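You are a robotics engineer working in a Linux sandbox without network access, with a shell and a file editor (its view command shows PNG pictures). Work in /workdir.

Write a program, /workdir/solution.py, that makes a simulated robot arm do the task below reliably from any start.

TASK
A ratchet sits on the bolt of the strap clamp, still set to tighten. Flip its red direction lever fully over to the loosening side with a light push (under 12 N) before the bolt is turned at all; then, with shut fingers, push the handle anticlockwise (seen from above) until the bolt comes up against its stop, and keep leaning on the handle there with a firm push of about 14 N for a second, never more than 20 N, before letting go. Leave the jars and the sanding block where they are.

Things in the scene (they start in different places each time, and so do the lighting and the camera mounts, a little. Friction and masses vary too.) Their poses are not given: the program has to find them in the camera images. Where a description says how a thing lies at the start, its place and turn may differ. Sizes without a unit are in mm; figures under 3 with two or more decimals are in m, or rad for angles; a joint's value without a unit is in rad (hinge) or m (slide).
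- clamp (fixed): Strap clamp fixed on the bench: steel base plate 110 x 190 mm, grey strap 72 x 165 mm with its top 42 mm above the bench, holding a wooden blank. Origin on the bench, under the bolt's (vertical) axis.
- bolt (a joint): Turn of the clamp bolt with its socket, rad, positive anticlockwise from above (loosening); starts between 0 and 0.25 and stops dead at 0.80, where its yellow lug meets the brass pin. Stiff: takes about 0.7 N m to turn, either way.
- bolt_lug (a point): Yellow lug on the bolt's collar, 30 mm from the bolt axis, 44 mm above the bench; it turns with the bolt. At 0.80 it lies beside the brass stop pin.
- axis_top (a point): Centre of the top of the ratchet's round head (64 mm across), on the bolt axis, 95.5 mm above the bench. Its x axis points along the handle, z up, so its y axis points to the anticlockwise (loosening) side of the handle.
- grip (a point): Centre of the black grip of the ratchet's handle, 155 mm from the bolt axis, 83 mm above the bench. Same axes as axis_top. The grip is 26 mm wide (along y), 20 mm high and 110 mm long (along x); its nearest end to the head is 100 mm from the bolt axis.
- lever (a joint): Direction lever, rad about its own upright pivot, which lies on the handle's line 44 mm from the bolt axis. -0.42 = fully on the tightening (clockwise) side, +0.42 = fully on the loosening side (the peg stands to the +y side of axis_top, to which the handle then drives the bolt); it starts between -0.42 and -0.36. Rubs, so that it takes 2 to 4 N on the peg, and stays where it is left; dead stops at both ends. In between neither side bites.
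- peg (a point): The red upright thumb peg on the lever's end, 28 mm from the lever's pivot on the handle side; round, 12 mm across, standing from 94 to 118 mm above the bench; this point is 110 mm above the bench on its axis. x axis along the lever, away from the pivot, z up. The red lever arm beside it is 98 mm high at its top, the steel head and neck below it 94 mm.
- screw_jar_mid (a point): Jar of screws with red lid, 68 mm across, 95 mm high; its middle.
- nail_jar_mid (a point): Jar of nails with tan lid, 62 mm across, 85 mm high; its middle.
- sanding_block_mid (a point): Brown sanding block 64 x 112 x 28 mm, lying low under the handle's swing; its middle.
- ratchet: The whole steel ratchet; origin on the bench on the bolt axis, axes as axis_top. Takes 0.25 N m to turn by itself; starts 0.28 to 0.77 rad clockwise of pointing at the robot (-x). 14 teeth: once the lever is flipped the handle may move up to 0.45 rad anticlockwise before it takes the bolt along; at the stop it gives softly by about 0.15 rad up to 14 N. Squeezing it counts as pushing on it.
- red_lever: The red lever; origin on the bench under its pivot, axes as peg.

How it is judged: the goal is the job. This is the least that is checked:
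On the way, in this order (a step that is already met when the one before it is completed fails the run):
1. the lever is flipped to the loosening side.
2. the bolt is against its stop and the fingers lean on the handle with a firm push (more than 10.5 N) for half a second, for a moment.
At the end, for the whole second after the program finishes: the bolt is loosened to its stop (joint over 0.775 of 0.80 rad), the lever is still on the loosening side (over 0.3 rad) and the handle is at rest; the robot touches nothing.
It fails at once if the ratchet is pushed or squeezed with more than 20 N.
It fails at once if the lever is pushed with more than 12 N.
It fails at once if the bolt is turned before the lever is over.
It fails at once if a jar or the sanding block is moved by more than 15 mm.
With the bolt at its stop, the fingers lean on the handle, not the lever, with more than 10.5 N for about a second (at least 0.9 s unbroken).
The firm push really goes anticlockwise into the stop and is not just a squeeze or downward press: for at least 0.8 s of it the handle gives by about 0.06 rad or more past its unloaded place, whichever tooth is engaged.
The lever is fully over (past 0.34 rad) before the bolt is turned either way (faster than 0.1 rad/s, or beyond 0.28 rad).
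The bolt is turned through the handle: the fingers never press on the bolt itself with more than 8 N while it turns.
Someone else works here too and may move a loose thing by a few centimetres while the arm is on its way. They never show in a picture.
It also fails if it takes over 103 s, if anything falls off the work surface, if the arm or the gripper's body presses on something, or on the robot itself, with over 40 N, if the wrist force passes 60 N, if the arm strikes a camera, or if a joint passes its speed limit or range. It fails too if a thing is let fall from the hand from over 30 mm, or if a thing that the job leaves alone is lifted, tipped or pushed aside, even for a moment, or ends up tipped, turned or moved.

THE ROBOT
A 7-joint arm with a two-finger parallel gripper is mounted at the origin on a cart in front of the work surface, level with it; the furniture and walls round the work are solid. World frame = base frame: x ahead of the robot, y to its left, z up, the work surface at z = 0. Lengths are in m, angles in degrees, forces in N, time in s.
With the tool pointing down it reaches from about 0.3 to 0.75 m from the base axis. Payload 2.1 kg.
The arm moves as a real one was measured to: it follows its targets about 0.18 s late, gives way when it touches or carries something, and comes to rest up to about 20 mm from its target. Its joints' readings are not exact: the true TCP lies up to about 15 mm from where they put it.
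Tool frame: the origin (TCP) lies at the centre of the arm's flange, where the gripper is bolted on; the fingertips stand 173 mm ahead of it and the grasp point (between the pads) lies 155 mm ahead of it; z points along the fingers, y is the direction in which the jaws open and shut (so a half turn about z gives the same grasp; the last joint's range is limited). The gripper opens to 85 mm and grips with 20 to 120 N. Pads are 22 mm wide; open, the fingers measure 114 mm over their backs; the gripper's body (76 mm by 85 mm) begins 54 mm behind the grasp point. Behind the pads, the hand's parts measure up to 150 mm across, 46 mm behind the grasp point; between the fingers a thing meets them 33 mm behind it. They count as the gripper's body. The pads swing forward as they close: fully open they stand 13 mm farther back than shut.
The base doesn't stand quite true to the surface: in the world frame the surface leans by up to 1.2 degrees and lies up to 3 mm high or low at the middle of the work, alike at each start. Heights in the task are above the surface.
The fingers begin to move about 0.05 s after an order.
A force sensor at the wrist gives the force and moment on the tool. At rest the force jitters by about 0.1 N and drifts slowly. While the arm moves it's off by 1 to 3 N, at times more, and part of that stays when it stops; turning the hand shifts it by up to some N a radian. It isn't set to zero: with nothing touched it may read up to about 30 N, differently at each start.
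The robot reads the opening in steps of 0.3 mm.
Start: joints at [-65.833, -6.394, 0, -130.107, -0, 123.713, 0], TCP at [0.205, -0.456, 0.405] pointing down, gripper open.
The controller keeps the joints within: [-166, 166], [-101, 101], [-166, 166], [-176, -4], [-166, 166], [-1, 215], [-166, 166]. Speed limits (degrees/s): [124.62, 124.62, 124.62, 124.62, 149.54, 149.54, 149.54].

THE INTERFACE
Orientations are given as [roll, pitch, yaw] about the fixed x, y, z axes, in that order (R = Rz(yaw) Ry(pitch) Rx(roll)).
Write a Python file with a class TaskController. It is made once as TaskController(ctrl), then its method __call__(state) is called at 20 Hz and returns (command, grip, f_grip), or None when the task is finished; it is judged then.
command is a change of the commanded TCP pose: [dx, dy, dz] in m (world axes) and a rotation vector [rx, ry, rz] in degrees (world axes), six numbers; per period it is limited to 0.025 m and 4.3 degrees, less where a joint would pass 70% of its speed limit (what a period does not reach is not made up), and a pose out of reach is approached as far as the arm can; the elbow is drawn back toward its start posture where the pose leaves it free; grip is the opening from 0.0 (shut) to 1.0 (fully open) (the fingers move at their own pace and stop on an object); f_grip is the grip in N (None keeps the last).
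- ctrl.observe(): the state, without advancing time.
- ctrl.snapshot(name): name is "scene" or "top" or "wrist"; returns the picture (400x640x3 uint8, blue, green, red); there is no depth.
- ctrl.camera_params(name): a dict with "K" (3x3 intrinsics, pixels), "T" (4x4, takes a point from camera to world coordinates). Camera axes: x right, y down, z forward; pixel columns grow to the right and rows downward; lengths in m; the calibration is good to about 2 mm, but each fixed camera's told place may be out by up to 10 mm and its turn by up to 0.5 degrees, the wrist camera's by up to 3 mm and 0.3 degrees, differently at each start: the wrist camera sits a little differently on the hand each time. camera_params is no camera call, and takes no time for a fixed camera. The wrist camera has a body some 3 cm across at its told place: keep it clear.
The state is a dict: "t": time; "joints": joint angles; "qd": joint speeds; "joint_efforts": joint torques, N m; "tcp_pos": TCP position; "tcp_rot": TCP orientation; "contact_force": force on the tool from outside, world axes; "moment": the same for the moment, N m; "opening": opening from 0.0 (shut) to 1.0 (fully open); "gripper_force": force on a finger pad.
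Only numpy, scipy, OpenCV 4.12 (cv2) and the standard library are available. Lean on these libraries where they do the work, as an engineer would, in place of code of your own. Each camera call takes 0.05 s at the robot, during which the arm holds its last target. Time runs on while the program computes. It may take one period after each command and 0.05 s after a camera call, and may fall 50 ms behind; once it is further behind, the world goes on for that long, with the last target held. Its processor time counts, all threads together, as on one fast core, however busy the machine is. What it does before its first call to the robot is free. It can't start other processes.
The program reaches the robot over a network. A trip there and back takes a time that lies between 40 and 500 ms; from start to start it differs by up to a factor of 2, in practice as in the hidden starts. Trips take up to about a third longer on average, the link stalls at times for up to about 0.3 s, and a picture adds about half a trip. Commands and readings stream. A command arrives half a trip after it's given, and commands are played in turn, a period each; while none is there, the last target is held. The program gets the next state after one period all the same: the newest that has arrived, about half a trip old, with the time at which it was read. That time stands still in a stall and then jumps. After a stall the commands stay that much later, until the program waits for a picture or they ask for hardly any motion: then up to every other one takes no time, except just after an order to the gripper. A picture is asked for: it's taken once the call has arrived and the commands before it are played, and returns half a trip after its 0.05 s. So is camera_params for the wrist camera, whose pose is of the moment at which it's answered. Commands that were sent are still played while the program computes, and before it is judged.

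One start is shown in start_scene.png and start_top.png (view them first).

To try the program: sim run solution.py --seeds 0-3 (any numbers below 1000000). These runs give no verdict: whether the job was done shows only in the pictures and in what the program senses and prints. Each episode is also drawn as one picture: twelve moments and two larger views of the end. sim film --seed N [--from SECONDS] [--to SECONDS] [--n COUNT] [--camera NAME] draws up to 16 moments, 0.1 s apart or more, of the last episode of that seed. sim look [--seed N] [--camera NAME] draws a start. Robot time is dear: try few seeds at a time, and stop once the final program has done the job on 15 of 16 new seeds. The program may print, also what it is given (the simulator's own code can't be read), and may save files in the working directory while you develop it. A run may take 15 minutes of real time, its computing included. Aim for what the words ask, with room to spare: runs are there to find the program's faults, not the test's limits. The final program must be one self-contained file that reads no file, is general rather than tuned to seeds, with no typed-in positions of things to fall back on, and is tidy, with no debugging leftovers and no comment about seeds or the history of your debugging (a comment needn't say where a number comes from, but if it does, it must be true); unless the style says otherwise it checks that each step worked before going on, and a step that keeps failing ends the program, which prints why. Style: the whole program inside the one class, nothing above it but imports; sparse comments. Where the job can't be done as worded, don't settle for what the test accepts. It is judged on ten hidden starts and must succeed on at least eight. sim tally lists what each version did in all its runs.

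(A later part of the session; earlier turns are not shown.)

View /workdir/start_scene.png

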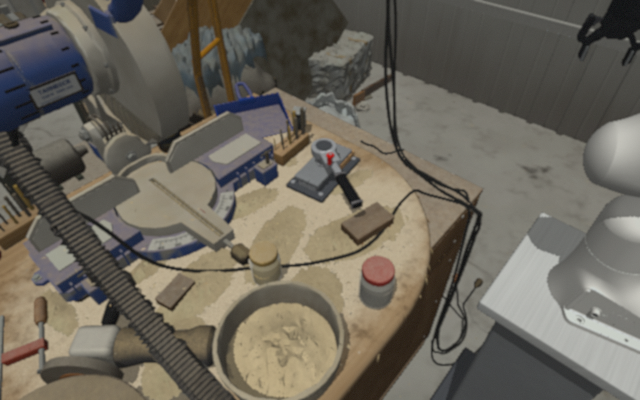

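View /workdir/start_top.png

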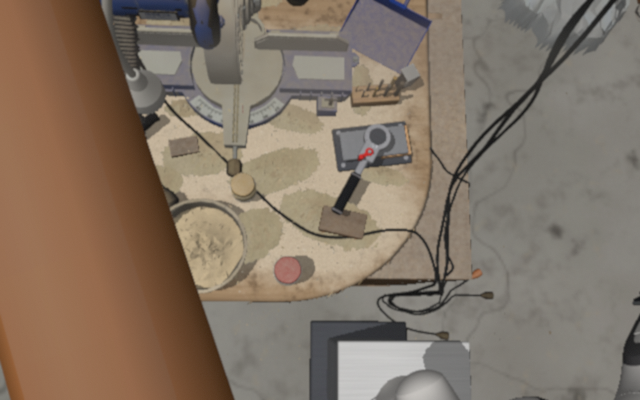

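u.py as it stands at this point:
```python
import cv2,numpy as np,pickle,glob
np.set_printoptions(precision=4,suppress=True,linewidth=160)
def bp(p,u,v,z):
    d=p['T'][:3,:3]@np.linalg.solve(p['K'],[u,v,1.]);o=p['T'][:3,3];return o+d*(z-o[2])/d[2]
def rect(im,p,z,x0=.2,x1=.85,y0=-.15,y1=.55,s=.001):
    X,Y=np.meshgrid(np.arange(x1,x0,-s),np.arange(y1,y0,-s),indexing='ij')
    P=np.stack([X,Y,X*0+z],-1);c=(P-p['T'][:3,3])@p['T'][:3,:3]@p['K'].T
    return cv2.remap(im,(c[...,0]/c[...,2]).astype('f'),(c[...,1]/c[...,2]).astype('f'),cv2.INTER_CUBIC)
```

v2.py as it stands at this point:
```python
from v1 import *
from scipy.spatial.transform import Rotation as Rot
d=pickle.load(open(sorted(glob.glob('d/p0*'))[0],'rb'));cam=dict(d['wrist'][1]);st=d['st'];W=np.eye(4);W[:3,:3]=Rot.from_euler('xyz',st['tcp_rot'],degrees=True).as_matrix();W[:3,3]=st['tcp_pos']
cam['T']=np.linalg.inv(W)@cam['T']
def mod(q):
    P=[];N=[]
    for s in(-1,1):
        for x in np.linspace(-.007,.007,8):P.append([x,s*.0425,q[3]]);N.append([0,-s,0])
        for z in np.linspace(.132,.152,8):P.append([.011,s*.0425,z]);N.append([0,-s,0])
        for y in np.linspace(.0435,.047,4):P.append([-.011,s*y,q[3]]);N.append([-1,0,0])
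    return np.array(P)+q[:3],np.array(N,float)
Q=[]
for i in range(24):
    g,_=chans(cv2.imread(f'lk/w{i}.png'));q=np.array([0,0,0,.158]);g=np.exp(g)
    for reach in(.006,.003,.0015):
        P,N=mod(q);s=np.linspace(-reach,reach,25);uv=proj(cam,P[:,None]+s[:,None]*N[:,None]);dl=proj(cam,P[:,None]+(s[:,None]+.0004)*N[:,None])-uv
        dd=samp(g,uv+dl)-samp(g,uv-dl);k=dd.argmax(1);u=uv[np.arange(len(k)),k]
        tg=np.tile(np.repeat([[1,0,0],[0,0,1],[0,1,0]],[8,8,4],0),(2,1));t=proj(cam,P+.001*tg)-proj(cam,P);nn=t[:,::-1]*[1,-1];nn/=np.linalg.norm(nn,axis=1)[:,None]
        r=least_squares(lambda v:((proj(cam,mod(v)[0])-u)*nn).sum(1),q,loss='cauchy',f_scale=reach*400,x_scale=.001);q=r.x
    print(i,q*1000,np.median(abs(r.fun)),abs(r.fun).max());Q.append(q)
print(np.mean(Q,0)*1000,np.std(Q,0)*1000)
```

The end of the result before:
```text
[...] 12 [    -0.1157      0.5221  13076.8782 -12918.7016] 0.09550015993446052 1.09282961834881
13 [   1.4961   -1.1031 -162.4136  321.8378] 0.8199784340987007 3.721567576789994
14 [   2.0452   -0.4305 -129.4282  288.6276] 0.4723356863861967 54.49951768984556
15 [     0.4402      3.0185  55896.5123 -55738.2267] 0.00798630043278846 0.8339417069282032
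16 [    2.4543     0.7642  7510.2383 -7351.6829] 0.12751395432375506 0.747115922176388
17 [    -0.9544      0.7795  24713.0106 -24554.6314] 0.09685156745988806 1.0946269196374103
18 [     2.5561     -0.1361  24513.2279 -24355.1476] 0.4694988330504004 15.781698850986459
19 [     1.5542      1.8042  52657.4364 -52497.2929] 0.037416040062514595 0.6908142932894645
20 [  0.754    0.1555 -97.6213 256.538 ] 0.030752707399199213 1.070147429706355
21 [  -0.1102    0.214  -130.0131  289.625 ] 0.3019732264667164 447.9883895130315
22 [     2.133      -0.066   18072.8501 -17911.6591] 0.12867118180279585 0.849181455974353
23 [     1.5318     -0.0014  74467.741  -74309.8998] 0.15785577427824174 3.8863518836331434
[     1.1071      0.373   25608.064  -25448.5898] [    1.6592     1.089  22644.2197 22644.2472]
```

```bash
cd /workdir; sed -i 's/q\[3\]/.160/g; s/q=np.array(\[0,0,0,.158\])/q=np.zeros(3)/' v2.py; python3 v2.py
```

```text
0 [ 2.2438 -0.6123 -1.1344] 0.4808787642948251 3.651010283992426
1 [ 0.0619  2.3432 -0.4608] 0.20097287298634267 4.961707038364
2 [ 2.8187 -0.1799  0.4105] 0.6892418144224881 4.686316359859035
3 [ 0.5268  0.1538 -1.4424] 0.37353279096148984 3.997895877864394
4 [0.0689 0.2477 2.3134] 0.7435630129552888 3.871574132420464
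5 [-1.6031 -0.4645  1.234 ] 0.7969110455604322 4.032446573698843
6 [ 0.4933 -0.6148 -2.3309] 0.6918572278867856 5.0085357468123
7 [ 0.8342  1.0263 -0.7886] 0.43949817187225326 4.640701568247304
8 [ 1.4942  1.2835 -0.5692] 0.7113117343456765 4.920847014136753
9 [ 0.8636 -0.9615 -0.798 ] 0.49792769156016664 4.2266099184857335
10 [2.4142 2.1641 1.3349] 0.7211368731056127 4.643697072497392
11 [ 2.9725 -0.7601  0.8375] 0.6242626185355061 4.493452909517063
12 [-0.4538  0.4659 -1.9646] 0.8002513803739502 3.9582529252446528
13 [ 0.7581 -1.2767 -1.1646] 0.9082801231974617 4.289088490782943
14 [ 2.0324 -0.4617 -0.7957] 0.4987769000263146 4.137131279283853
15 [-1.7022  3.0219 -1.7766] 0.31173393631218344 4.400838520674138
16 [ 2.0969  0.6869 -1.6771] 0.6990037861264697 4.2851168335248095
17 [-1.2397  0.6827 -1.8516] 0.6833239377656407 4.339839618836478
18 [ 2.2359 -0.2156 -2.1083] 0.7191226384349398 4.653587635215481
19 [1.2931 1.7179 0.005 ] 0.6397735897335161 4.313079285726297
20 [ 0.6508  0.1442 -1.1689] 0.453685071427835 3.9737036063187046
21 [-0.2656  0.1744 -0.6092] 0.3800417563911547 4.165610186430149
22 [ 1.7213 -0.102   0.8128] 0.7485226408596045 4.812243484451983
23 [ 1.2824 -0.041  -2.2967] 0.7647856478114163 4.409006671993182
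[ 0.8999  0.3509 -0.6662] [1.299  1.0743 1.2388]
```

```bash
cd /workdir; cat >> v2.py <<'E'
print(np.round(r.fun,1).reshape(2,-1))
b=cv2.resize((255*(cv2.imread('lk/w23.png')/255.)**.55).astype('u1'),None,fx=5,fy=5,interpolation=cv2.INTER_CUBIC)
for p in proj(cam,mod(q)[0]): cv2.circle(b,tuple(int(round(c*5+2)) for c in p),2,(0,255,0),-1)
for p in u: cv2.circle(b,tuple(int(round(c*5+2)) for c in p),2,(0,0,255),-1)
cv2.imwrite('m.png',np.hstack([b[1250:2000,250:950],b[1250:2000,1850:2500]]))
E
python3 v2.py | tail -3
```

View /workdir/m.png

```text
[ 0.8999  0.3509 -0.6662] [1.299  1.0743 1.2388]
[[ 0.2 -0.2  0.5  0.2 -0.2  0.5  0.5  0.2 -4.2 -2.6  1.3  1.2  1.2  0.8  1.5  0.8 -0.9 -0.9  0.   0. ]
 [ 0.1 -0.3 -0.3  0.1 -0.3 -0.3  0.1  0.7 -4.4 -4.3 -4.2 -4.1 -4.  -4.  -3.9 -3.8  0.   0.  -0.9 -3.1]]
```

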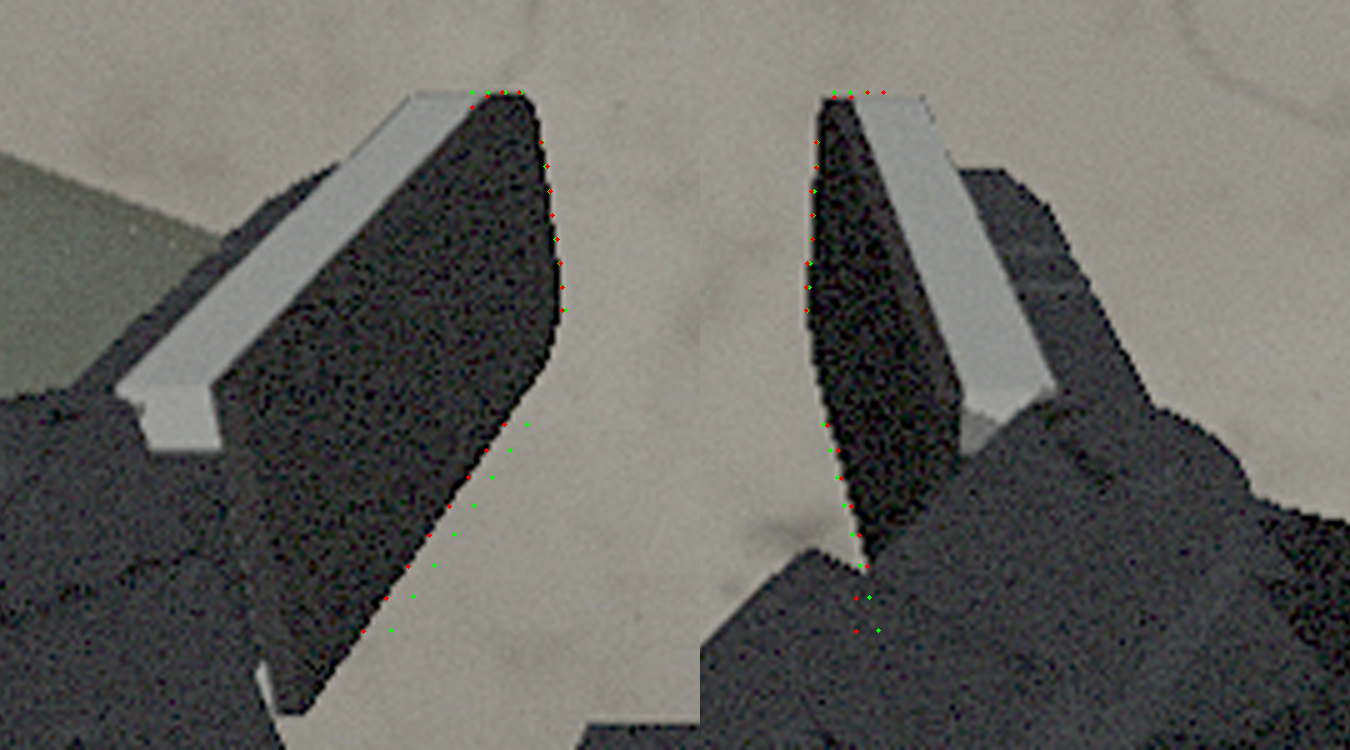

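```bash
cd /workdir; sed -i '/for y in np.linspace(.0435/d; s/np.linspace(.132,.152,8):P.append(\[.011/np.linspace(.140,.154,8):P.append([.009/; s/\[\[1,0,0\],\[0,0,1\],\[0,1,0\]\],\[8,8,4\]/[[1,0,0],[0,0,1]],[8,8]/' v2.py; python3 v2.py
```

```text
0 [ 2.3727 -0.6538 -1.0934] 0.2747058965374203 0.7814647097973773
1 [ 1.9155  2.2764 -0.4645] 0.21399542898805274 0.7099093214156802
2 [ 2.798  -0.08    0.5929] 0.1055771286598166 0.37719372318332567
3 [ 0.5626  0.2266 -1.2259] 0.10250183986085376 1.092951200692478
4 [0.3066 0.2345 2.3734] 0.2556707224185668 0.6733045093611804
5 [-1.4054 -0.377   1.4194] 0.04530396454631798 0.6184874148107977
6 [ 0.8936 -0.6117 -2.1214] 0.12302006319832882 0.6572101027428517
7 [ 0.9133  1.0965 -0.5378] 0.21896258587920508 0.6686460202897865
8 [ 1.3902  1.4281 -0.1735] 0.23401359651274772 1.148258227037636
9 [ 0.8065 -0.8563 -0.5746] 0.1384094095316788 0.8533806300491794
10 [2.5971 2.1787 1.4069] 0.09718120174786396 0.4191472967893991
11 [ 3.0675 -0.5116  1.3438] 0.25738494776563636 0.6148664875650218
12 [-0.3412  0.5158 -1.8439] 0.17640851714207245 1.0919099317499341
13 [ 0.8006 -1.1529 -0.9125] 0.23143708682565833 1.093278902010413
14 [ 2.0668 -0.3678 -0.511 ] 0.1616456610469138 0.6844295450034606
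15 [ 0.1687  3.0167 -1.7417] 0.14773610853761698 0.754039866961012
16 [ 2.3096  0.8682 -1.3136] 0.21236935421602646 0.9039359621816689
17 [-1.253   0.8613 -1.4949] 0.136791099635081 0.7065496380910441
18 [ 2.3592 -0.0782 -1.849 ] 0.1420610628242998 0.7557739854937563
19 [1.293  1.8929 0.3436] 0.23421199956952105 0.6612685320565234
20 [ 0.6405  0.1878 -1.0233] 0.18301787099949568 0.5484474014570947
21 [-0.261   0.2458 -0.4596] 0.08912170790776075 0.4463841705180108
22 [ 1.8957 -0.0961  1.1056] 0.15511086704474297 0.8014724403676662
23 [ 1.2449  0.0635 -2.1292] 0.2682085639232667 0.7608898882260318
[ 1.1309  0.4295 -0.4535] [1.1904 1.0571 1.2408]
[[-0.4 -0.8  0.3 -0.1 -0.4  0.3 -0.1 -0.4 -0.3 -0.3 -0.3  0.   0.   0.   0.  -0.3]
 [ 0.  -0.3 -0.6  0.  -0.3  0.   0.   0.7 -0.3 -0.3  0.   0.   0.   0.  -0.3  0.3]]
```

```bash
cd /workdir; python3 -c "
from u import *
from scipy.spatial.transform import Rotation as Rot
for f in sorted(glob.glob('d/p1*')):
    log,pics=pickle.load(open(f,'rb'))
    for st,p,R in log[:170:6]+log[170::30]:
        R=Rot.from_euler('xyz',st['tcp_rot'],degrees=True).as_matrix()
        print('%.2f %.0f'%(st['t'],st['tcp_rot'][2]),np.round(st['contact_force'],1),np.round(R.T@st['contact_force'],1),np.round(st['moment']/.165,2),np.round(R.T@st['moment']/.165,2))
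"
```

```text
0.00 -66 [ 2.6  4.8 -8. ] [-3.3 -4.3  8.1] [ 0.87 -0.07  0.22] [ 0.42 -0.77 -0.23]
0.94 -66 [ 2.5  4.5 -8. ] [-3.1 -4.1  8. ] [ 0.86 -0.07  0.26] [ 0.41 -0.76 -0.26]
1.23 -65 [ 1.7  4.3 -8.3] [-3.1 -3.4  8.4] [0.3  0.42 0.16] [-0.25 -0.45 -0.16]
1.53 -60 [ 1.   5.1 -9. ] [-3.9 -3.5  9. ] [0.34 0.19 0.27] [ 0.   -0.39 -0.27]
1.84 -55 [ 2.1  4.8 -8.4] [-2.6 -4.5  8.4] [0.73 0.08 0.24] [ 0.35 -0.64 -0.24]
2.14 -48 [ 0.2  6.2 -7.7] [-4.6 -4.3  7.7] [0.9  0.01 0.25] [ 0.59 -0.68 -0.25]
2.44 -43 [ 1.   6.5 -9.5] [-3.8 -5.4  9.4] [1.2  0.13 0.26] [ 0.79 -0.91 -0.26]
2.74 -40 [ 1.2  6.3 -9.2] [-3.2 -5.7  9.1] [1.25 0.12 0.28] [ 0.89 -0.89 -0.27]
3.03 -38 [ 0.6  3.3 -7.3] [-1.7 -3.   7.2] [0.19 0.62 0.12] [-0.23 -0.61 -0.13]
3.33 -33 [ 0.4  3.1 -9. ] [-1.6 -2.9  9. ] [0.17 0.65 0.21] [-0.21 -0.64 -0.22]
3.64 -24 [ -1.9   4.  -10.2] [-3.6 -3.  10.1] [0.42 0.65 0.23] [ 0.13 -0.76 -0.23]
3.93 -15 [-2.   4.9 -9.4] [-3.4 -4.2  9.4] [0.27 0.71 0.26] [ 0.09 -0.75 -0.25]
4.24 -7 [-1.1  3.4 -7.3] [-1.6 -3.2  7.3] [0.16 0.55 0.29] [ 0.1  -0.57 -0.28]
4.54 -2 [-1.1  4.7 -8.4] [-1.4 -4.5  8.5] [0.21 0.42 0.25] [ 0.19 -0.43 -0.24]
4.84 -2 [-1.8  3.1 -8. ] [-2.  -2.9  8.1] [-0.59  0.49  0.11] [-0.61 -0.47 -0.11]
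5.14 -2 [-2.1  3.2 -8.5] [-2.3 -3.   8.5] [-0.47  0.57  0.15] [-0.49 -0.55 -0.15]
5.44 -2 [-2.1  3.3 -7.9] [-2.3 -3.1  8. ] [-0.46  0.49  0.22] [-0.48 -0.48 -0.22]
6.34 -2 [-1.7  3.3 -8.3] [-1.9 -3.1  8.3] [-0.31  0.46  0.12] [-0.33 -0.45 -0.12]
6.63 -3 [-1.9  3.4 -7.9] [-2.1 -3.3  7.9] [-0.35  0.55  0.16] [-0.37 -0.54 -0.16]
6.93 -3 [-2.2  3.5 -5.6] [-2.3 -3.4  5.6] [-0.3   0.46  0.2 ] [-0.32 -0.45 -0.19]
7.23 -3 [ -1.4   4.4 -10.2] [-1.4 -4.2 10.2] [-0.55 -0.06  0.1 ] [-0.55  0.09 -0.09]
7.53 -3 [-1.5  3.7 -7.9] [-1.6 -3.5  7.9] [-0.25  0.02  0.13] [-0.25 -0.01 -0.12]
7.84 -3 [-1.5  3.4 -8.1] [-1.6 -3.2  8.1] [-0.32  0.26  0.09] [-0.33 -0.25 -0.09]
8.14 -3 [-1.8  3.3 -7.9] [-1.9 -3.2  7.9] [-0.27  0.25  0.14] [-0.28 -0.24 -0.13]
9.39 -3 [-2.   3.4 -8. ] [-2.1 -3.3  8. ] [-0.16  0.28  0.19] [-0.18 -0.27 -0.19]
9.68 -3 [-1.8  2.7 -7.9] [-1.9 -2.7  7.9] [-0.31  0.36  0.15] [-0.33 -0.34 -0.15]
9.97 -2 [-2.7  3.4 -7.9] [-2.7 -3.3  7.9] [-0.6  -0.15  0.14] [-0.6   0.17 -0.13]
10.29 -2 [-2.2  3.5 -8.3] [-2.2 -3.5  8.3] [0.34 0.56 0.21] [ 0.33 -0.57 -0.22]
10.58 -2 [-1.8  3.1 -7.8] [-1.8 -3.1  7.8] [-0.15  0.24  0.12] [-0.16 -0.23 -0.12]
10.68 -2 [-1.4  3.2 -7.7] [-1.5 -3.2  7.7] [-0.11  0.17  0.09] [-0.12 -0.16 -0.09]
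12.79 -2 [-1.6  3.6 -8.1] [-1.7 -3.7  8. ] [-0.01  0.19  0.17] [-0.02 -0.18 -0.17]
14.31 -3 [-1.8  3.4 -8. ] [-1.9 -3.5  7.9] [0.05 0.27 0.16] [ 0.04 -0.27 -0.17]
15.80 -3 [-1.7  3.4 -8.2] [-1.9 -3.5  8.1] [-0.02  0.3   0.17] [-0.04 -0.29 -0.17]
17.31 -3 [-2.   3.3 -8.2] [-2.1 -3.3  8.2] [0.1  0.28 0.09] [ 0.08 -0.28 -0.1 ]
18.79 -3 [-1.6  3.  -7.9] [-1.7 -3.1  7.9] [0.07 0.21 0.15] [ 0.06 -0.21 -0.15]
20.29 -3 [-1.5  3.3 -7.9] [-1.6 -3.4  7.8] [0.06 0.21 0.12] [ 0.05 -0.21 -0.12]
0.00 -66 [ 0.7 -4.7 -2.1] [4.5 1.3 2.1] [ 0.08 -0.05  0.02] [ 0.07 -0.05 -0.02]
0.83 -66 [ 0.7 -4.6 -2. ] [4.5 1.3 1.9] [ 0.03 -0.03  0.04] [ 0.04 -0.02 -0.04]
1.13 -65 [-0.7 -5.1 -2.6] [4.4 2.8 2.6] [-0.61  0.38 -0.03] [-0.6   0.39  0.03]
1.43 -60 [ 3.5 -3.4 -4. ] [ 4.7 -1.3  3.9] [-0.31  0.05  0.01] [-0.2   0.24 -0.01]
1.73 -54 [ 0.9 -3.6 -2.8] [3.5 1.4 2.8] [-0.01 -0.03  0.01] [ 0.02  0.03 -0.01]
2.02 -48 [ 1.3 -3.9 -2.4] [3.7 1.7 2.4] [ 0.1  -0.3  -0.08] [0.29 0.12 0.08]
2.33 -42 [ 2.  -3.2 -1.8] [3.6 1.  1.8] [ 0.52 -0.14 -0.02] [ 0.48 -0.24  0.02]
2.63 -39 [ 2.1 -2.8 -1.4] [3.4 0.8 1.5] [ 0.6  -0.18  0.04] [ 0.58 -0.24 -0.03]
2.93 -38 [ 0.9 -4.4 -1.3] [3.4 2.9 1.4] [-0.56  0.25 -0.12] [-0.59  0.15  0.11]
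3.23 -35 [ 2.5 -3.5 -3.6] [4.  1.4 3.6] [-0.43  0.02 -0.11] [-0.37  0.23  0.11]
3.53 -29 [-1.3 -3.3 -2.4] [0.4 3.5 2.4] [-0.22 -0.18 -0.01] [-0.11  0.26  0.01]
3.83 -23 [ 1.5 -2.5 -2.7] [2.3 1.6 2.7] [-0.05  0.28 -0.07] [-0.15 -0.24  0.07]
4.13 -17 [ 2.1 -1.3 -1.6] [2.3 0.6 1.7] [ 0.21  0.28 -0.11] [ 0.12 -0.33  0.11]
4.43 -13 [ 2.  -2.  -1.4] [2.4 1.5 1.5] [ 0.07  0.16 -0.03] [ 0.03 -0.17  0.03]
4.73 -11 [ 2.2 -1.5 -1.8] [2.5 1.1 1.8] [ 0.09  0.04 -0.01] [ 0.08 -0.06  0.01]
5.03 -11 [ 1.9 -2.4 -1.9] [2.3 2.  1.9] [-0.47  0.03 -0.09] [-0.47  0.06  0.08]
5.33 -11 [ 1.8 -1.9 -2. ] [2.1 1.6 2. ] [-0.41  0.09 -0.08] [-0.42 -0.02  0.08]
5.62 -11 [ 1.8 -2.  -1.9] [2.2 1.7 1.9] [-0.4   0.03 -0.13] [-0.4   0.04  0.13]
6.42 -11 [ 1.8 -2.  -1.8] [2.2 1.6 1.8] [-0.48 -0.01 -0.16] [-0.47  0.11  0.16]
6.72 -11 [ 1.5 -2.5 -1.1] [2.  2.2 1.1] [-0.39  0.08 -0.11] [-0.4  -0.    0.11]
7.02 -11 [ 1.4 -2.3 -1.2] [1.8 2.  1.2] [-0.33  0.07 -0.1 ] [-0.34 -0.01  0.1 ]
7.33 -11 [ 1.9 -3.3 -3.7] [2.6 2.8 3.6] [-0.64 -0.49 -0.18] [-0.53  0.61  0.19]
7.62 -11 [ 1.8 -2.  -2.2] [2.1 1.6 2.2] [-0.19 -0.2  -0.13] [-0.14  0.23  0.13]
7.92 -11 [ 1.8 -2.4 -2. ] [2.2 2.1 2. ] [-0.41 -0.13 -0.19] [-0.38  0.2   0.19]
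8.22 -11 [ 1.9 -2.3 -1.8] [2.3 1.9 1.8] [-0.36 -0.22 -0.08] [-0.31  0.28  0.09]
9.35 -11 [ 1.9 -2.2 -2. ] [2.3 1.8 2. ] [-0.38 -0.21 -0.04] [-0.33  0.28  0.05]
9.65 -11 [ 2.4 -3.  -1.9] [2.9 2.5 1.9] [-0.69 -0.31 -0.14] [-0.61  0.44  0.15]
9.95 -11 [ 2.  -2.  -2.6] [2.4 1.6 2.5] [-0.12 -0.2  -0.13] [-0.07  0.22  0.13]
10.24 -10 [ 2.1 -2.1 -1.9] [2.4 1.6 1.9] [-0.15 -0.02 -0.1 ] [-0.14  0.04  0.1 ]
10.34 -11 [ 2.4 -2.5 -2. ] [2.9 2.  1.9] [-0.32 -0.14 -0.15] [-0.28  0.2   0.15]
12.35 -11 [ 2.2 -2.3 -2.1] [2.6 1.9 2.1] [-0.31 -0.1  -0.1 ] [-0.29  0.16  0.11]
13.85 -11 [ 2.  -1.9 -2.3] [2.4 1.4 2.3] [-0.11 -0.05 -0.11] [-0.1   0.07  0.11]
15.34 -11 [ 2.  -2.  -2.3] [2.4 1.5 2.3] [-0.09 -0.14 -0.13] [-0.06  0.15  0.14]
16.85 -11 [ 1.7 -2.1 -2.1] [2.1 1.7 2.1] [-0.12 -0.1  -0.1 ] [-0.1   0.12  0.1 ]
18.35 -11 [ 2.2 -2.3 -2. ] [2.6 1.8 2. ] [-0.07 -0.09 -0.08] [-0.05  0.1   0.08]
19.85 -11 [ 2.  -2.4 -2.1] [2.4 2.  2.1] [-0.12 -0.07 -0.09] [-0.11  0.09  0.09]
```

```bash
cd /workdir; cat > solution.py <<'E'
from collections import deque

import cv2
import numpy as np
from scipy.ndimage import map_coordinates
from scipy.optimize import least_squares
from scipy.spatial.transform import Rotation


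class TaskController:
    """Flips the ratchet's lever, then pushes its handle until the bolt is on its stop.

    Motions are generators that yield one command a period. Places near the ratchet are given as
    (handle angle, distance along the handle, distance to its anticlockwise side, height).
    """

    class Failed(Exception):
        pass

    DT = 0.05
    UP = np.array([0.0, 0.0, 1.0])
    TIP = 0.173
    PAD = 0.007  # half thickness of the shut fingertips
    PIVOT, LEVER, LEVER_END, PEG = 0.044, 0.028, 0.42, 0.006
    HANDLE_END, HANDLE_HALF = 0.210, 0.013
    LIDS = ((0.034, 0.095, True), (0.031, 0.085, False))  # radius, height, red
    PEG_Z, GRIP_Z, CROSS_Z, LOOK_Z, SURVEY_Z = 0.107, 0.076, 0.125, 0.165, 0.320
    FULL_SWING = 1.45
    FIRM = 14.0

    def __init__(self, ctrl):
        self.ctrl = ctrl
        self.job = self._job()
        self.grip = 1.0
        self.trim = np.zeros(3)
        self.trail = deque(maxlen=16)
        self.zero = np.zeros(6)
        self.wrenches = deque(maxlen=6)
        self.axis = None

    def __call__(self, state):
        self.state = state
        self.wrenches.append(np.r_[state["contact_force"], state["moment"]])
        command = next(self.job, None)
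        return None if command is None else (command, self.grip, 60.0)

    # ---- the job

    def _job(self):
        tool = self._tool(self.state)
        self.cmd_pos, self.cmd_rot = tool[:3, 3], Rotation.from_matrix(tool[:3, :3])
        self.ref = self.cmd_pos - self.TIP * self.UP
        self.yaw = np.radians(self.state["tcp_rot"][2])
        try:
            self._calibrate_wrist()
            self._find_ratchet()
            yield from self._travel()
            yield from self._flip_lever()
            yield from self._loosen()
            print("Done: lever over, bolt on its stop.")
        except self.Failed as reason:
            print("Giving up:", reason)
            yield from self._move(np.r_[self.ref[:2], max(self.ref[2], self.LOOK_Z)], self.yaw, 0.08)
        yield from self._wait(0.5)

    def _travel(self):
        """Swing round the base at the start height, then come down over the ratchet."""
        goal = self._place(self.angle, 0.055, 0, self.LOOK_Z)
        a, b = (np.array([np.hypot(*p[:2]), np.arctan2(p[1], p[0]), p[2], yaw])
                for p, yaw in ((self.ref, self.yaw), (goal, self.angle - np.pi)))
        for u in self._ease(max(abs(b[1] - a[1]) / 0.6, abs(b[3] - a[3]) / 0.6)):
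            radius, bearing, height, yaw = a + (b - a) * [u, u, u ** 8, u]
            yield self._command([radius * np.cos(bearing), radius * np.sin(bearing), height], yaw)

    def _flip_lever(self):
        yield from self._inspect()
        for attempt in range(4):
            if self.lever > 0.385:
                return
            yield from self._push_peg(0.002 + 0.0015 * attempt)
            yield from self._inspect()
        if self.lever < 0.36:
            raise self.Failed(f"the lever stays at {self.lever:.2f} rad")

    def _push_peg(self, overtravel):
        angle, behind = self.angle, self.PEG + self.PAD
        along = self.PIVOT + self.LEVER
        side = self.LEVER * np.sin(self.lever) - behind - 0.008
        end = self.LEVER * np.sin(self.LEVER_END) - behind + overtravel
        across = self._across(angle)
        self.grip = 0.0
        yield from self._move(self._place(angle, along, side, 0.140), angle - np.pi, 0.06)
        yield from self._settle(0.003, 1.5)
        yield from self._descend(self._place(angle, along, side, self.PEG_Z))
        yield from self._settle(0.0015, 2.0)
        yield from self._tare()
        for _ in range(200):
            left = end - (self._tip() - self.axis) @ across
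            if left < 0.0007 or self._push(across) > 6.5 or side > end + 0.012:
                break
            side += np.clip(1.2 * left, 0.004, 0.014) * self.DT
            yield self._command(self._place(angle, along, side, self.PEG_Z), self.yaw, 1.0)
        yield from self._move(self.ref - 0.008 * across, self.yaw, 0.03)
        yield from self._move(self.ref + 0.025 * self.UP, self.yaw, 0.08)

    def _loosen(self):
        yield from self._survey()
        for _ in range(4):
            low, high = self._free_swing()
            if high - self.angle < self.FULL_SWING and high - self.angle < 0.9:
                yield from self._swing_back(max(low, high - self.FULL_SWING))
            if (yield from self._stroke(high)):
                yield from self._inspect()
                if self.lever < 0.32:
                    raise self.Failed("the lever has come back")
                return
        raise self.Failed("the bolt has not reached its stop")

    # ---- pushing the handle

    def _beside_handle(self, sense):
        """Put the shut fingers next to the grip, ready to push it (+1 anticlockwise, -1 back)."""
        side = -sense * (self.HANDLE_HALF + self.PAD + 0.008)
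        room = {r: self._finger_room(self._place(self.angle, r, side, 0))
                for r in (0.155, 0.140, 0.170, 0.125, 0.185)}
        self.radius = max(room, key=lambda r: min(room[r], 0.015))
        if room[self.radius] < 0.002:
            raise self.Failed("a jar leaves no room for the fingers beside the handle")
        self.grip = 0.0
        yield from self._move(self._place(self.angle, self.radius, side, self.CROSS_Z), self.angle - np.pi, 0.15)
        yield from self._settle(0.003, 1.5)
        yield from self._descend(self._place(self.angle, self.radius, side, self.GRIP_Z))
        yield from self._settle(0.002, 1.5)
        yield from self._tare()
        self.sense = sense
        self.arc = self.angle - sense * 0.008 / self.radius

    def _advance(self, speed, trim_rate=0.0):
        """One period along the handle's arc; speed is positive into the handle."""
        self.arc += self.sense * speed * self.DT / self.radius
        side = -self.sense * (self.HANDLE_HALF + self.PAD)
        return self._command(self._place(self.arc, self.radius, side, self.GRIP_Z), self.arc - np.pi, trim_rate)

    def _felt_angle(self):
        """The angle of a handle that touches the fingers."""
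        x, y, _ = self._tip() - self.axis
        return np.arctan2(y, x) % (2 * np.pi) + self.sense * np.arcsin((self.HANDLE_HALF + self.PAD) / np.hypot(x, y))

    def _handle_push(self):
        return self._push(self.sense * self._across(self._felt_angle()))

    def _swing_back(self, goal):
        """Click the ratchet clockwise to make room for a stroke."""
        yield from self._beside_handle(-1)
        for _ in range(200):
            left = (self._felt_angle() - goal) * self.radius
            if left < 0.003 or self._handle_push() > 4.5:
                break
            yield self._advance(np.clip(1.2 * left, 0.008, 0.040), 0.5)
        yield from self._wait(0.3)
        self.angle = self._felt_angle()
        yield from self._let_go(0.010)

    def _stroke(self, limit):
        """Push anticlockwise up to the limit; true once the fingers have leant on the stop."""
        yield from self._beside_handle(1)
        start, held = self.angle, 0.0
        last = self.state["t"]
        for _ in range(700):
            push, left = self._handle_push(), (limit - self._felt_angle()) * self.radius
            fresh, last = self.state["t"] - last, self.state["t"]
            held = held + fresh if push > self.FIRM - 1.2 else 0.0
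            if held > 1.3 or left < 0.002:
                break
            speed = min(0.0014 * (self.FIRM - push), 0.030, max(1.0 * left, 0.005))
            yield self._advance(speed if fresh > 0 else 0.0, 0.5)
        self.angle = self._felt_angle() - 0.011 * max(push, 0)
        yield from self._let_go(0.012 + 0.003 * max(push, 0))
        return held > 1.3

    def _let_go(self, distance):
        for _ in range(round(distance / 0.035 / self.DT)):
            yield self._advance(-0.035)
        yield from self._move(np.r_[self.ref[:2], self.axis[2] + self.CROSS_Z], self.yaw, 0.08)

    def _finger_room(self, point):
        return min([np.linalg.norm(point[:2] - centre) - radius - 0.018 for centre, radius in self.jars], default=1.0)

    def _free_swing(self):
        """The handle angles between which the handle and the fingers keep clear of the jars."""
        def reach(sense, most, extra):
            for turn in np.arange(0, most, 0.01):
                angle = self.angle + sense * (turn + extra)
                for centre, radius in self.jars:
                    to = np.r_[centre - self.axis[:2], 0]
                    along, side = to @ self._along(angle), sense * to @ self._across(angle)
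                    gap = np.hypot(along - np.clip(along, 0, self.HANDLE_END), max(side - self.HANDLE_HALF, 0))
                    if side > 0 and gap < radius + 0.007:
                        return self.angle + sense * turn
            return self.angle + sense * most
        return reach(-1, 1.0, 0.25), reach(1, 1.7, 0.05)

    # ---- motion

    @staticmethod
    def _along(angle):
        return np.array([np.cos(angle), np.sin(angle), 0.0])

    @staticmethod
    def _across(angle):
        return np.array([-np.sin(angle), np.cos(angle), 0.0])

    def _place(self, angle, along, side, height):
        return self.axis + along * self._along(angle) + side * self._across(angle) + height * self.UP

    @staticmethod
    def _tool(state):
        pose = np.eye(4)
        pose[:3, :3] = Rotation.from_euler("xyz", state["tcp_rot"], degrees=True).as_matrix()
        pose[:3, 3] = state["tcp_pos"]
        return pose

    def _tip(self):
        return (self._tool(self.state) @ [0, 0, self.TIP, 1])[:3]

    def _command(self, tip, yaw, trim_rate=0.0):
        """Aim the fingertips at tip. The trim integrates their offset from the recent path, not their lag along it."""
        self.ref, self.yaw = np.array(tip, float), yaw
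        self.trail.append(self.ref)
        errors = np.array(self.trail) - self._tip()
        error = errors[np.linalg.norm(errors, axis=1).argmin()]
        self.trim = np.clip(self.trim + trim_rate * self.DT * error, -0.025, 0.025)
        pos, rot = self.ref + self.TIP * self.UP + self.trim, Rotation.from_euler("xyz", [np.pi, 0, yaw])
        command = np.r_[pos - self.cmd_pos, (rot * self.cmd_rot.inv()).as_rotvec(degrees=True)]
        self.cmd_pos, self.cmd_rot = pos, rot
        return command

    def _ease(self, duration):
        u = np.linspace(0, 1, int(max(duration, 0.3) / self.DT) + 1)[1:]
        return u * u * (3 - 2 * u)

    def _move(self, tip, yaw, speed):
        tip0, yaw0 = self.ref, self.yaw
        for u in self._ease(max(np.linalg.norm(tip - tip0) / speed, abs(yaw - yaw0) / 0.7)):
            yield self._command(tip0 + (tip - tip0) * u, yaw0 + (yaw - yaw0) * u)

    def _descend(self, tip):
        yield from self._tare()
        for command in self._move(tip, self.yaw, 0.035):
            yield command
            if self._force()[2] > 8.0:
                raise self.Failed("the fingers came down on something")

    def _wait(self, duration):
        for _ in range(round(duration / self.DT)):
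            yield self._command(self.ref, self.yaw)

    def _settle(self, tolerance, patience):
        yield from self._wait(0.45)
        for _ in range(round(patience / self.DT)):
            if np.linalg.norm(self._tip() - self.ref) < tolerance:
                return
            yield self._command(self.ref, self.yaw, 1.5)

    def _tare(self):
        yield from self._wait(0.2)
        self.zero = np.mean(self.wrenches, axis=0)

    def _force(self):
        return (np.mean(list(self.wrenches)[-2:], axis=0) - self.zero)[:3]

    def _push(self, direction):
        """The fingertips' push along a level direction, from the wrist moment, which drifts less than the force."""
        moment = (np.mean(list(self.wrenches)[-2:], axis=0) - self.zero)[3:]
        return moment @ np.cross(self.UP, direction) / (self.TIP - 0.008)

    # ---- seeing

    def _wrist_view(self):
        image = self.ctrl.snapshot("wrist")
        return image, {"K": self.wrist_k, "T": self._tool(self.ctrl.observe()) @ self.mount}

    def _calibrate_wrist(self):
        """Correct the wrist camera's mount from where it sees the open pads."""
        told = self.ctrl.camera_params("wrist")
        self.wrist_k = told["K"]
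        self.mount = np.linalg.inv(self._tool(self.state)) @ told["T"]
        rim = [([x, 0.160], [1, 0, 0]) for x in np.linspace(-0.007, 0.007, 8)]
        rim += [([0.010, z], [0, 0, 1]) for z in np.linspace(0.140, 0.154, 8)]
        points, normals, tangents = map(np.array, zip(*[
            ([x, s * 0.0425, z], [0, -s, 0], tangent) for s in (-1, 1) for (x, z), tangent in rim]))
        shift, matched = self._fit_outline(
            self.ctrl.snapshot("wrist"), {"K": self.wrist_k, "T": self.mount},
            lambda q, eye: (points + q, normals, tangents, np.zeros(len(points), bool)), np.zeros(3), 0.001)
        if matched.mean() > 0.7 and np.linalg.norm(shift) < 0.006:
            self.mount[:3, 3] -= shift

    def _find_ratchet(self):
        for _ in range(3):
            for name in ("scene", "top"):
                pose = self._spot(self.ctrl.snapshot(name), self.ctrl.camera_params(name))
                if pose is not None:
                    self.axis, self.angle = pose[:3], pose[3]
                    return
        raise self.Failed("no fixed camera shows the ratchet")

    def _measure(self, image, camera):
        """The ratchet in a wrist picture: axis x, y, z, handle angle, lever angle; None if unsure."""
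        pose = self._spot(image, camera)
        if pose is None:
            return None
        pose, matched = self._fit_outline(image, camera, self._ratchet_outline, pose, [0.001] * 3 + [0.01, 0.03])
        return pose if matched.sum() > 50 and abs(pose[2]) < 0.03 else None

    def _inspect(self):
        """Measure the ratchet from close above, through the open fingers."""
        self.grip = 1.0
        for lift in (0.0, 0.04, 0.0, 0.08, 0.0):
            yield from self._move(self._place(self.angle, 0.055, 0, self.LOOK_Z + lift), self.angle - np.pi, 0.10)
            yield from self._wait(0.6)
            pose = self._measure(*self._wrist_view())
            if pose is not None:
                moved = np.linalg.norm(pose[:2] - self.axis[:2])
                self.axis, self.angle, self.lever = pose[:3], pose[3], pose[4]
                if lift == 0 and moved < 0.03:
                    return
        raise self.Failed("the wrist camera cannot make out the ratchet")

    def _survey(self):
        """Find the jars from above the middle of the handle's swing."""
        middle = self.angle + 0.35
        yield from self._move(self._place(middle, 0.135, 0, self.SURVEY_Z), middle - np.pi, 0.15)
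        yield from self._wait(0.6)
        self.jars = self._find_jars(*self._wrist_view())

    def _find_jars(self, image, camera):
        step, jars = 0.002, []
        span = np.arange(-0.32, 0.32, step)
        x, y = np.meshgrid(self.axis[0] + span, self.axis[1] + span)
        for radius, height, red in self.LIDS:
            pixels = self._project(camera, np.dstack([x, y, np.full_like(x, self.axis[2] + height)])).astype("f")
            plan = cv2.remap(cv2.GaussianBlur(image, (0, 0), 1.0), pixels, None, cv2.INTER_LINEAR).astype("f") + 6
            # Edge directions as doubled angles, correlated with those of a circle of the lid's size.
            edges = sum((cv2.Sobel(c, -1, 1, 0) + 1j * cv2.Sobel(c, -1, 0, 1)) ** 2 for c in cv2.split(np.log(plan)))
            edges /= abs(edges) + 0.15
            offsets = np.arange(-20, 21) * step
            ring = offsets + 1j * offsets[:, None]
            ring = np.exp(-((abs(ring) - radius) / step) ** 2 + 2j * np.angle(ring))
            score = (cv2.filter2D(edges.real, -1, ring.real) + cv2.filter2D(edges.imag, -1, ring.imag)) / abs(ring).sum()
            b, g, r = cv2.split(cv2.blur(plan, (15, 15)))
            score *= (r > 1.3 * g) if red else (r < 1.3 * g) & (r > 1.25 * b)
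            best = np.unravel_index(score.argmax(), score.shape)
            if score[best] > 0.35:
                jars.append((np.array([x[best], y[best]]), radius))
        return jars

    @staticmethod
    def _project(camera, points):
        rays = (points - camera["T"][:3, 3]) @ camera["T"][:3, :3] @ camera["K"].T
        return rays[..., :2] / rays[..., 2:]

    def _sample(self, channel, camera, points):
        pixels = self._project(camera, points)
        return map_coordinates(channel, [pixels[..., 1], pixels[..., 0]], order=1, cval=np.nan)

    @staticmethod
    def _channels(image):
        """Log brightness and redness; shadows leave the steps in both much the same."""
        smooth = cv2.GaussianBlur(image.astype("f"), (0, 0), 0.7)
        redness = (smooth[..., 2] - smooth[..., :2].max(axis=2)) / (smooth[..., 2] + 10)
        return np.log(smooth.mean(axis=2) + 6), np.clip(redness, 0, 0.6)

    def _spot(self, image, camera):
        """Rough ratchet pose: a small red patch with a dark grip on one side and a ringed disc on the other."""
        bright, redness = self._channels(image)
        eye, floor = camera["T"][:3, 3], 0.0 if self.axis is None else self.axis[2]
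        circle = np.exp(2j * np.pi * np.arange(12) / 12)
        grip = np.linspace(0.112, 0.142 if camera["K"] is self.wrist_k else 0.195, 12)
        shape = np.array([0.016 * circle, 0.027 * circle, grip, grip + 0.022j, grip - 0.022j])
        heights = floor + np.array([0.0955, 0.0955, 0.088, 0.088, 0.088])[:, None]
        turns = np.exp(1j * np.arange(np.pi / 2, 3 * np.pi / 2, 0.05))[:, None]
        patches = (np.arange(0.050, 0.067, 0.004) + 1j * np.arange(-0.009, 0.010, 0.003)[:, None]).ravel()
        best, pose = 0.6, None
        _, _, stats, centres = cv2.connectedComponentsWithStats((redness > 0.42).astype("u1"))
        for area, centre in zip(stats[1:, cv2.CC_STAT_AREA], centres[1:]):
            ray = camera["T"][:3, :3] @ np.linalg.solve(camera["K"], [*centre, 1])
            depth = (floor + 0.102 - eye[2]) / ray[2]
            x, y, _ = eye + depth * ray
            if not (8e-5 < area * (depth / camera["K"][0, 0]) ** 2 < 1.6e-3 and depth > 0 and 0.3 < np.hypot(x, y) < 0.8):
                continue
            axes = x + 1j * y - turns * patches
            flat = axes[..., None, None] + turns[..., None, None] * shape
            seen = self._sample(bright, camera, np.stack(np.broadcast_arrays(flat.real, flat.imag, heights), -1))
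            disc, rim, core, left, right = np.moveaxis(seen, 2, 0)
            head = np.nan_to_num(np.clip(rim - disc, -0.5, 0.5)).mean(-1)
            handle = np.nan_to_num(np.clip(np.minimum(left, right) - core, -0.8, 0.8)).mean(-1)
            score = 2 * head + handle
            i, j = np.unravel_index(score.argmax(), score.shape)
            if score[i, j] > best:
                best = score[i, j]
                pose = np.array([axes[i, j].real, axes[i, j].imag, floor, np.angle(turns[i, 0]) % (2 * np.pi), 0.0])
        if pose is not None:
            levers = np.linspace(-self.LEVER_END, self.LEVER_END, 29)
            flat = self.PIVOT + self.LEVER * np.exp(1j * levers)[:, None] + 0.005 * circle
            flat = pose[0] + 1j * pose[1] + np.exp(1j * pose[3]) * flat
            seen = self._sample(redness, camera, np.dstack([flat.real, flat.imag, np.full(flat.shape, floor + 0.106)]))
            pose[4] = levers[np.nan_to_num(seen).sum(1).argmax()]
        return pose

    def _ratchet_outline(self, pose, eye):
        """Edge points with outward normals, tangents and whether they bound red (else dark) parts."""
        def fan(angles):
            return np.c_[np.cos(angles), np.sin(angles), 0 * angles]

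        turn, lever = Rotation.from_euler("z", pose[3]).as_matrix(), pose[4]
        eye = (eye - pose[:3]) @ turn
        disc = fan(np.linspace(0, 2 * np.pi, 32, endpoint=False))
        hub = fan(lever + np.linspace(1, 2 * np.pi - 1, 14))
        peg = fan(lever + np.linspace(-1.7, 1.7, 14))
        peg_axis = [self.PIVOT, 0, 0] + self.LEVER * self._along(lever)
        peg_height = np.where(peg @ (peg_axis - eye) > 0, 0.118, 0.094)
        parts = [(0.021 * disc + 0.0955 * self.UP, disc, False),
                 (0.010 * hub + [self.PIVOT, 0, 0.098], hub, True),
                 (peg_axis + self.PEG * peg + np.outer(peg_height, self.UP), peg, True)]
        for side in (-1, 1):
            sight = np.array([0, side * self.HANDLE_HALF, 0.083]) - eye
            out = side * np.array([0, -sight[2], sight[1]]) / np.hypot(*sight[1:])
            edge = np.sign(out) * [0, self.HANDLE_HALF - 0.007, 0.003] + 0.007 * out + 0.083 * self.UP
            parts.append((edge + np.outer(np.linspace(0.114, 0.196, 20), [1, 0, 0]), np.tile([0, side, 0], (20, 1)), False))
        points, normals = (np.vstack([part[k] for part in parts]) @ turn.T for k in (0, 1))
        red = np.concatenate([np.full(len(part[0]), part[2]) for part in parts])
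        return points + pose[:3], normals, np.cross(normals, self.UP), red

    def _fit_outline(self, image, camera, outline, values, scale):
        """Fit an outline's parameters to the picture's edges; also says which points found their edge."""
        bright, redness = self._channels(image)
        eye = camera["T"][:3, 3]
        for reach in (0.006, 0.004, 0.0025, 0.0015, 0.0015):
            points, normals, tangents, red = outline(values, eye)
            normals = normals[:, None]
            line = points[:, None] + np.linspace(-reach, reach, 31)[:, None] * normals
            rise = [self._sample(c, camera, line + 0.0006 * normals) - self._sample(c, camera, line - 0.0006 * normals)
                    for c in (bright, redness)]
            rise = np.nan_to_num(np.where(red[:, None], -rise[1], rise[0]))
            found = rise.max(1) > 0.1
            weights = np.maximum(rise - 0.8 * rise.max(1, keepdims=True), 0) + 1e-9
            weights *= abs(np.arange(31) - rise.argmax(1)[:, None]) * reach / 15 < 0.0008
            edges = self._project(camera, (line * weights[..., None]).sum(1) / weights.sum(1)[:, None])
            across = (self._project(camera, points + 0.001 * tangents) - self._project(camera, points))[:, ::-1] * [1, -1]
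            across /= np.linalg.norm(across, axis=1, keepdims=True)

            def misses(v):
                return ((self._project(camera, outline(v, eye)[0]) - edges) * across).sum(1) * found

            values = least_squares(misses, values, loss="cauchy", f_scale=400 * reach, x_scale=scale, max_nfev=10).x
        return values, found & (abs(misses(values)) < 1.2)
E
cat > off.py <<'E'
from u import *
import time
from solution import TaskController as C
for f in sorted(glob.glob('d/p1*')):
    log,pics=pickle.load(open(f,'rb'));c=C(None)
    for n,im,cam,st,p in pics[:4]:
        c.wrist_k=cam['K'] if n=='wrist' else None;t=time.time()
        s=c._spot(im,cam);print(n,s,time.time()-t)
        if n=='wrist':
            t=time.time();q,m=c._fit_outline(im,cam,c._ratchet_outline,s,[.001]*3+[.01,.03]);print('  ',q,m.sum(),time.time()-t);c.axis=q[:3];t=time.time();print(c._find_jars(im,cam),time.time()-t)
c=C(None);c.wrist_k=None
cam=pickle.load(open(sorted(glob.glob('d/p0*'))[0],'rb'))['scene'][1]
for i in range(48):
    c.axis=None;im=cv2.imread(f'lk/s{i}.png');s=c._spot(im,cam)
    if s is None: print(i,None);continue
    c.axis=s[:3];c.angle=s[3];c.jars=c._find_jars(im,cam)
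    print(i,s,[(round(np.linalg.norm(j-s[:2]),3),round(np.arctan2(*(j-s[:2])[::-1])%6.283-s[3],2),r) for j,r in c.jars],np.round(np.array(c._free_swing())-s[3],2))
E
python3 off.py | sed 's/np.float64//g'
```

```text
top None 0.016634702682495117
scene [ 0.6096  0.1663  0.      3.0208 -0.42  ] 0.023797273635864258
wrist [ 0.628   0.1589  0.      2.9708 -0.42  ] 0.023848533630371094
   [ 0.6265  0.1625  0.0039  3.0084 -0.3861] 99 0.051880598068237305
[(array([0.7465, 0.0585]), 0.031)] 0.032746315002441406
wrist [ 0.626   0.1614  0.0039  3.0208 -0.42  ] 0.022977352142333984
   [ 0.6249  0.1652  0.0062  3.0119 -0.3841] 77 0.05534815788269043
[(array([0.5909, 0.0632]), 0.031)] 0.030072450637817383
top [ 0.5165  0.2561  0.      3.0708 -0.42  ] 0.024126529693603516
scene [ 0.5266  0.2458  0.      2.9708 -0.3   ] 0.03165793418884277
wrist [ 0.5327  0.2359  0.      3.0708 -0.42  ] 0.024608612060546875
   [ 0.5329  0.2356  0.0053  3.0264 -0.3634] 99 0.05229783058166504
[(array([0.3349, 0.1816]), 0.034), (array([0.5469, 0.4056]), 0.031)] 0.03104114532470703
wrist [ 0.5293  0.2389  0.0053  3.0208 -0.33  ] 0.02463674545288086
   [ 0.5317  0.2376  0.0068  3.0279 -0.3597] 79 0.04904603958129883
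[(array([0.5457, 0.4056]), 0.031)] 0.03096318244934082
0 [ 0.6561  0.2132  0.      3.0708 -0.42  ] [((0.3), (-0.35), 0.034), ((0.313), (-1.15), 0.031)] [-1.   1.7]
1 [ 0.5266  0.2458  0.      2.9708 -0.3   ] [((0.203), (0.44), 0.034), ((0.172), (-1.47), 0.031)] [-0.92  0.13]
2 [ 0.6662  0.1348  0.      2.5708 -0.36  ] [((0.34), (-0.09), 0.034), ((0.208), (0.26), 0.031)] [-1.  0.]
3 [ 0.6336  0.131   0.      2.8208 -0.42  ] [((0.333), (-0.32), 0.034), ((0.245), (0.01), 0.031)] [-1.   1.7]
4 [ 0.6242  0.0968  0.      2.4208 -0.3   ] [((0.348), (-0.01), 0.034), ((0.192), (0.28), 0.031)] [-1.  0.]
5 [ 0.6127  0.1409  0.      2.2708 -0.3   ] [((0.302), (0.31), 0.034), ((0.204), (0.38), 0.031)] [-1.    0.08]
6 [ 0.5424  0.1438  0.      2.7708 -0.42  ] [((0.265), (-0.19), 0.034), ((0.208), (-0.34), 0.031)] [0.  1.7]
7 [ 0.6115  0.2299  0.      2.4208 -0.42  ] [((0.311), (0.43), 0.034), ((0.258), (-0.54), 0.031)] [-1.   1.7]
8 [ 0.5222  0.2033  0.      2.5208 -0.33  ] [((0.159), (-0.66), 0.034), ((0.149), (-0.27), 0.031)] [0.  1.7]
9 [ 0.6256  0.2352  0.      3.1208 -0.42  ] [((0.272), (-0.42), 0.034), ((0.246), (-1.17), 0.031)] [-0.8  1.7]
10 [ 0.6064  0.1577  0.      2.2208 -0.33  ] [((0.302), (0.4), 0.034), ((0.282), (-0.49), 0.031)] [-1.   1.7]
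11 [ 0.6348  0.0925  0.      2.7208 -0.42  ] [((0.342), (-0.11), 0.034), ((0.209), (-0.22), 0.031)] [-1.   1.7]
12 [ 0.6257  0.1783  0.      2.6708 -0.33  ] [((0.276), (0.07), 0.034), ((0.264), (-0.85), 0.031)] [-1.   1.7]
13 [ 0.6307  0.136   0.      2.8708 -0.33  ] [((0.296), (-0.36), 0.034), ((0.219), (-0.21), 0.031)] [-1.   1.7]
14 [ 0.5439  0.2516  0.      3.0708 -0.42  ] [((0.245), (-0.26), 0.034), ((0.191), (-1.41), 0.031)] [0.  1.7]
15 [ 0.5935  0.1265  0.      2.1208 -0.33  ] [((0.342), (0.31), 0.034), ((0.196), (0.64), 0.031)] [-1.    0.34]
16 [ 0.6247  0.2328  0.      2.4708 -0.24  ] [((0.271), (0.41), 0.034), ((0.17), (0.66), 0.031)] [-1.    0.31]
17 [ 0.6216  0.1959  0.      2.5708 -0.27  ] [((0.322), (0.24), 0.034), ((0.168), (0.74), 0.031)] [-1.    0.39]
18 [ 0.5348  0.1675  0.      2.5708 -0.3   ] [((0.207), (-0.59), 0.034), ((0.298), (-1.04), 0.031)] [-0.08  1.7 ]
19 [ 0.6248  0.0968  0.      2.4208 -0.36  ] [((0.369), (0.1), 0.034), ((0.238), (0.27), 0.031)] [-1.    0.04]
20 [ 0.6286  0.1296  0.      2.2708 -0.27  ] [((0.363), (0.36), 0.034), ((0.322), (-0.46), 0.031)] [-1.   1.7]
21 [ 0.6471  0.2206  0.      2.7708 -0.42  ] [((0.324), (0.1), 0.034), ((0.218), (0.35), 0.031)] [-1.    0.07]
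22 [ 0.5941  0.2123  0.      2.9208 -0.39  ] [((0.264), (-0.19), 0.034), ((0.156), (0.28), 0.031)] [-1.  0.]
23 [ 0.5501  0.2445  0.      2.6208 -0.36  ] [((0.185), (0.43), 0.034), ((0.203), (-1.14), 0.031)] [-0.64  0.09]
24 [ 0.5427  0.2023  0.      2.6708 -0.33  ] [((0.256), (-0.13), 0.034), ((0.264), (-1.05), 0.031)] [-1.   1.7]
25 [ 0.6008  0.1065  0.      2.1708 -0.3   ] [((0.364), (0.33), 0.034), ((0.241), (0.51), 0.031)] [-1.    0.31]
26 [ 0.5773  0.2077  0.      2.8208 -0.42  ] [((0.252), (-0.2), 0.034), ((0.255), (-1.17), 0.031)] [-1.   1.7]
27 [ 0.6159  0.2165  0.      2.5208 -0.39  ] [((0.249), (0.33), 0.034), ((0.178), (0.56), 0.031)] [-1.    0.16]
28 [ 0.63    0.2529  0.      3.0708 -0.42  ] [((0.324), (-0.15), 0.034)] [-1.   1.7]
29 [ 0.5292  0.1727  0.      2.6208 -0.42  ] [((0.275), (-0.19), 0.034), ((0.274), (-1.04), 0.031)] [-1.   1.7]
30 [ 0.5507  0.1043  0.      2.3708 -0.27  ] [((0.29), (0.01), 0.034), ((0.082), (0.55), 0.031)] [-1.  0.]
31 [ 0.5849  0.0993  0.      2.1708 -0.36  ] [((0.307), (0.13), 0.034), ((0.166), (0.45), 0.031)] [-1.   0.1]
32 [ 0.5608  0.1662  0.      2.7708 -0.39  ] [((0.247), (-0.32), 0.034), ((0.291), (-1.1), 0.031)] [0.  1.7]
33 [ 0.5987  0.0942  0.      2.2208 -0.33  ] [((0.303), (0.16), 0.034)] [-1.   1.7]
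34 [ 0.6406  0.09    0.      2.7708 -0.33  ] [((0.384), (-0.21), 0.034), ((0.25), (-0.01), 0.031)] [-1.   1.7]
35 [ 0.5852  0.318   0.      3.2708 -0.42  ] [((0.209), (0.3), 0.034), ((0.237), (-1.42), 0.031)] [-0.99  0.  ]
36 [ 0.5816  0.1416  0.      2.5708 -0.39  ] [((0.294), (-0.05), 0.034), ((0.184), (0.24), 0.031)] [-1.  0.]
37 [ 0.6124  0.247   0.      2.6708 -0.42  ] [((0.28), (0.13), 0.034), ((0.174), (0.69), 0.031)] [-1.    0.35]
38 [ 0.6115  0.1137  0.      2.7708 -0.42  ] [((0.291), (-0.32), 0.034), ((0.213), (-0.0), 0.031)] [-1.   1.7]
39 [ 0.5836  0.1266  0.      2.7208 -0.39  ] [((0.323), (-0.29), 0.034), ((0.131), (0.33), 0.031)] [-1.  0.]
40 [ 0.6452  0.1382  0.      2.4208 -0.33  ] [((0.331), (0.31), 0.034), ((0.197), (0.33), 0.031)] [-1.    0.02]
41 [ 0.5996  0.1268  0.      2.8208 -0.36  ] [((0.342), (-0.35), 0.034), ((0.204), (-0.21), 0.031)] [-1.   1.7]
42 [ 0.6023  0.1413  0.      2.4708 -0.27  ] [((0.311), (-0.03), 0.034), ((0.301), (-0.76), 0.031)] [-1.   1.7]
43 [ 0.5265  0.0926  0.      2.3208 -0.27  ] [((0.31), (0.03), 0.034), ((0.249), (-0.68), 0.031)] [-1.   1.7]
44 [ 0.5559  0.2647  0.      2.9208 -0.42  ] [((0.222), (0.34), 0.034), ((0.194), (-1.31), 0.031)] [-0.8   0.05]
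45 [ 0.625   0.0786  0.      2.3708 -0.3   ] [((0.354), (0.15), 0.034), ((0.219), (0.4), 0.031)] [-1.    0.12]
46 [ 0.6115  0.0991  0.      2.4708 -0.36  ] [((0.349), (0.05), 0.034), ((0.214), (0.24), 0.031)] [-1.  0.]
47 [ 0.5857  0.1834  0.      2.7708 -0.42  ] [((0.322), (-0.15), 0.034), ((0.249), (-1.0), 0.031)] [-1.   1.7]
```

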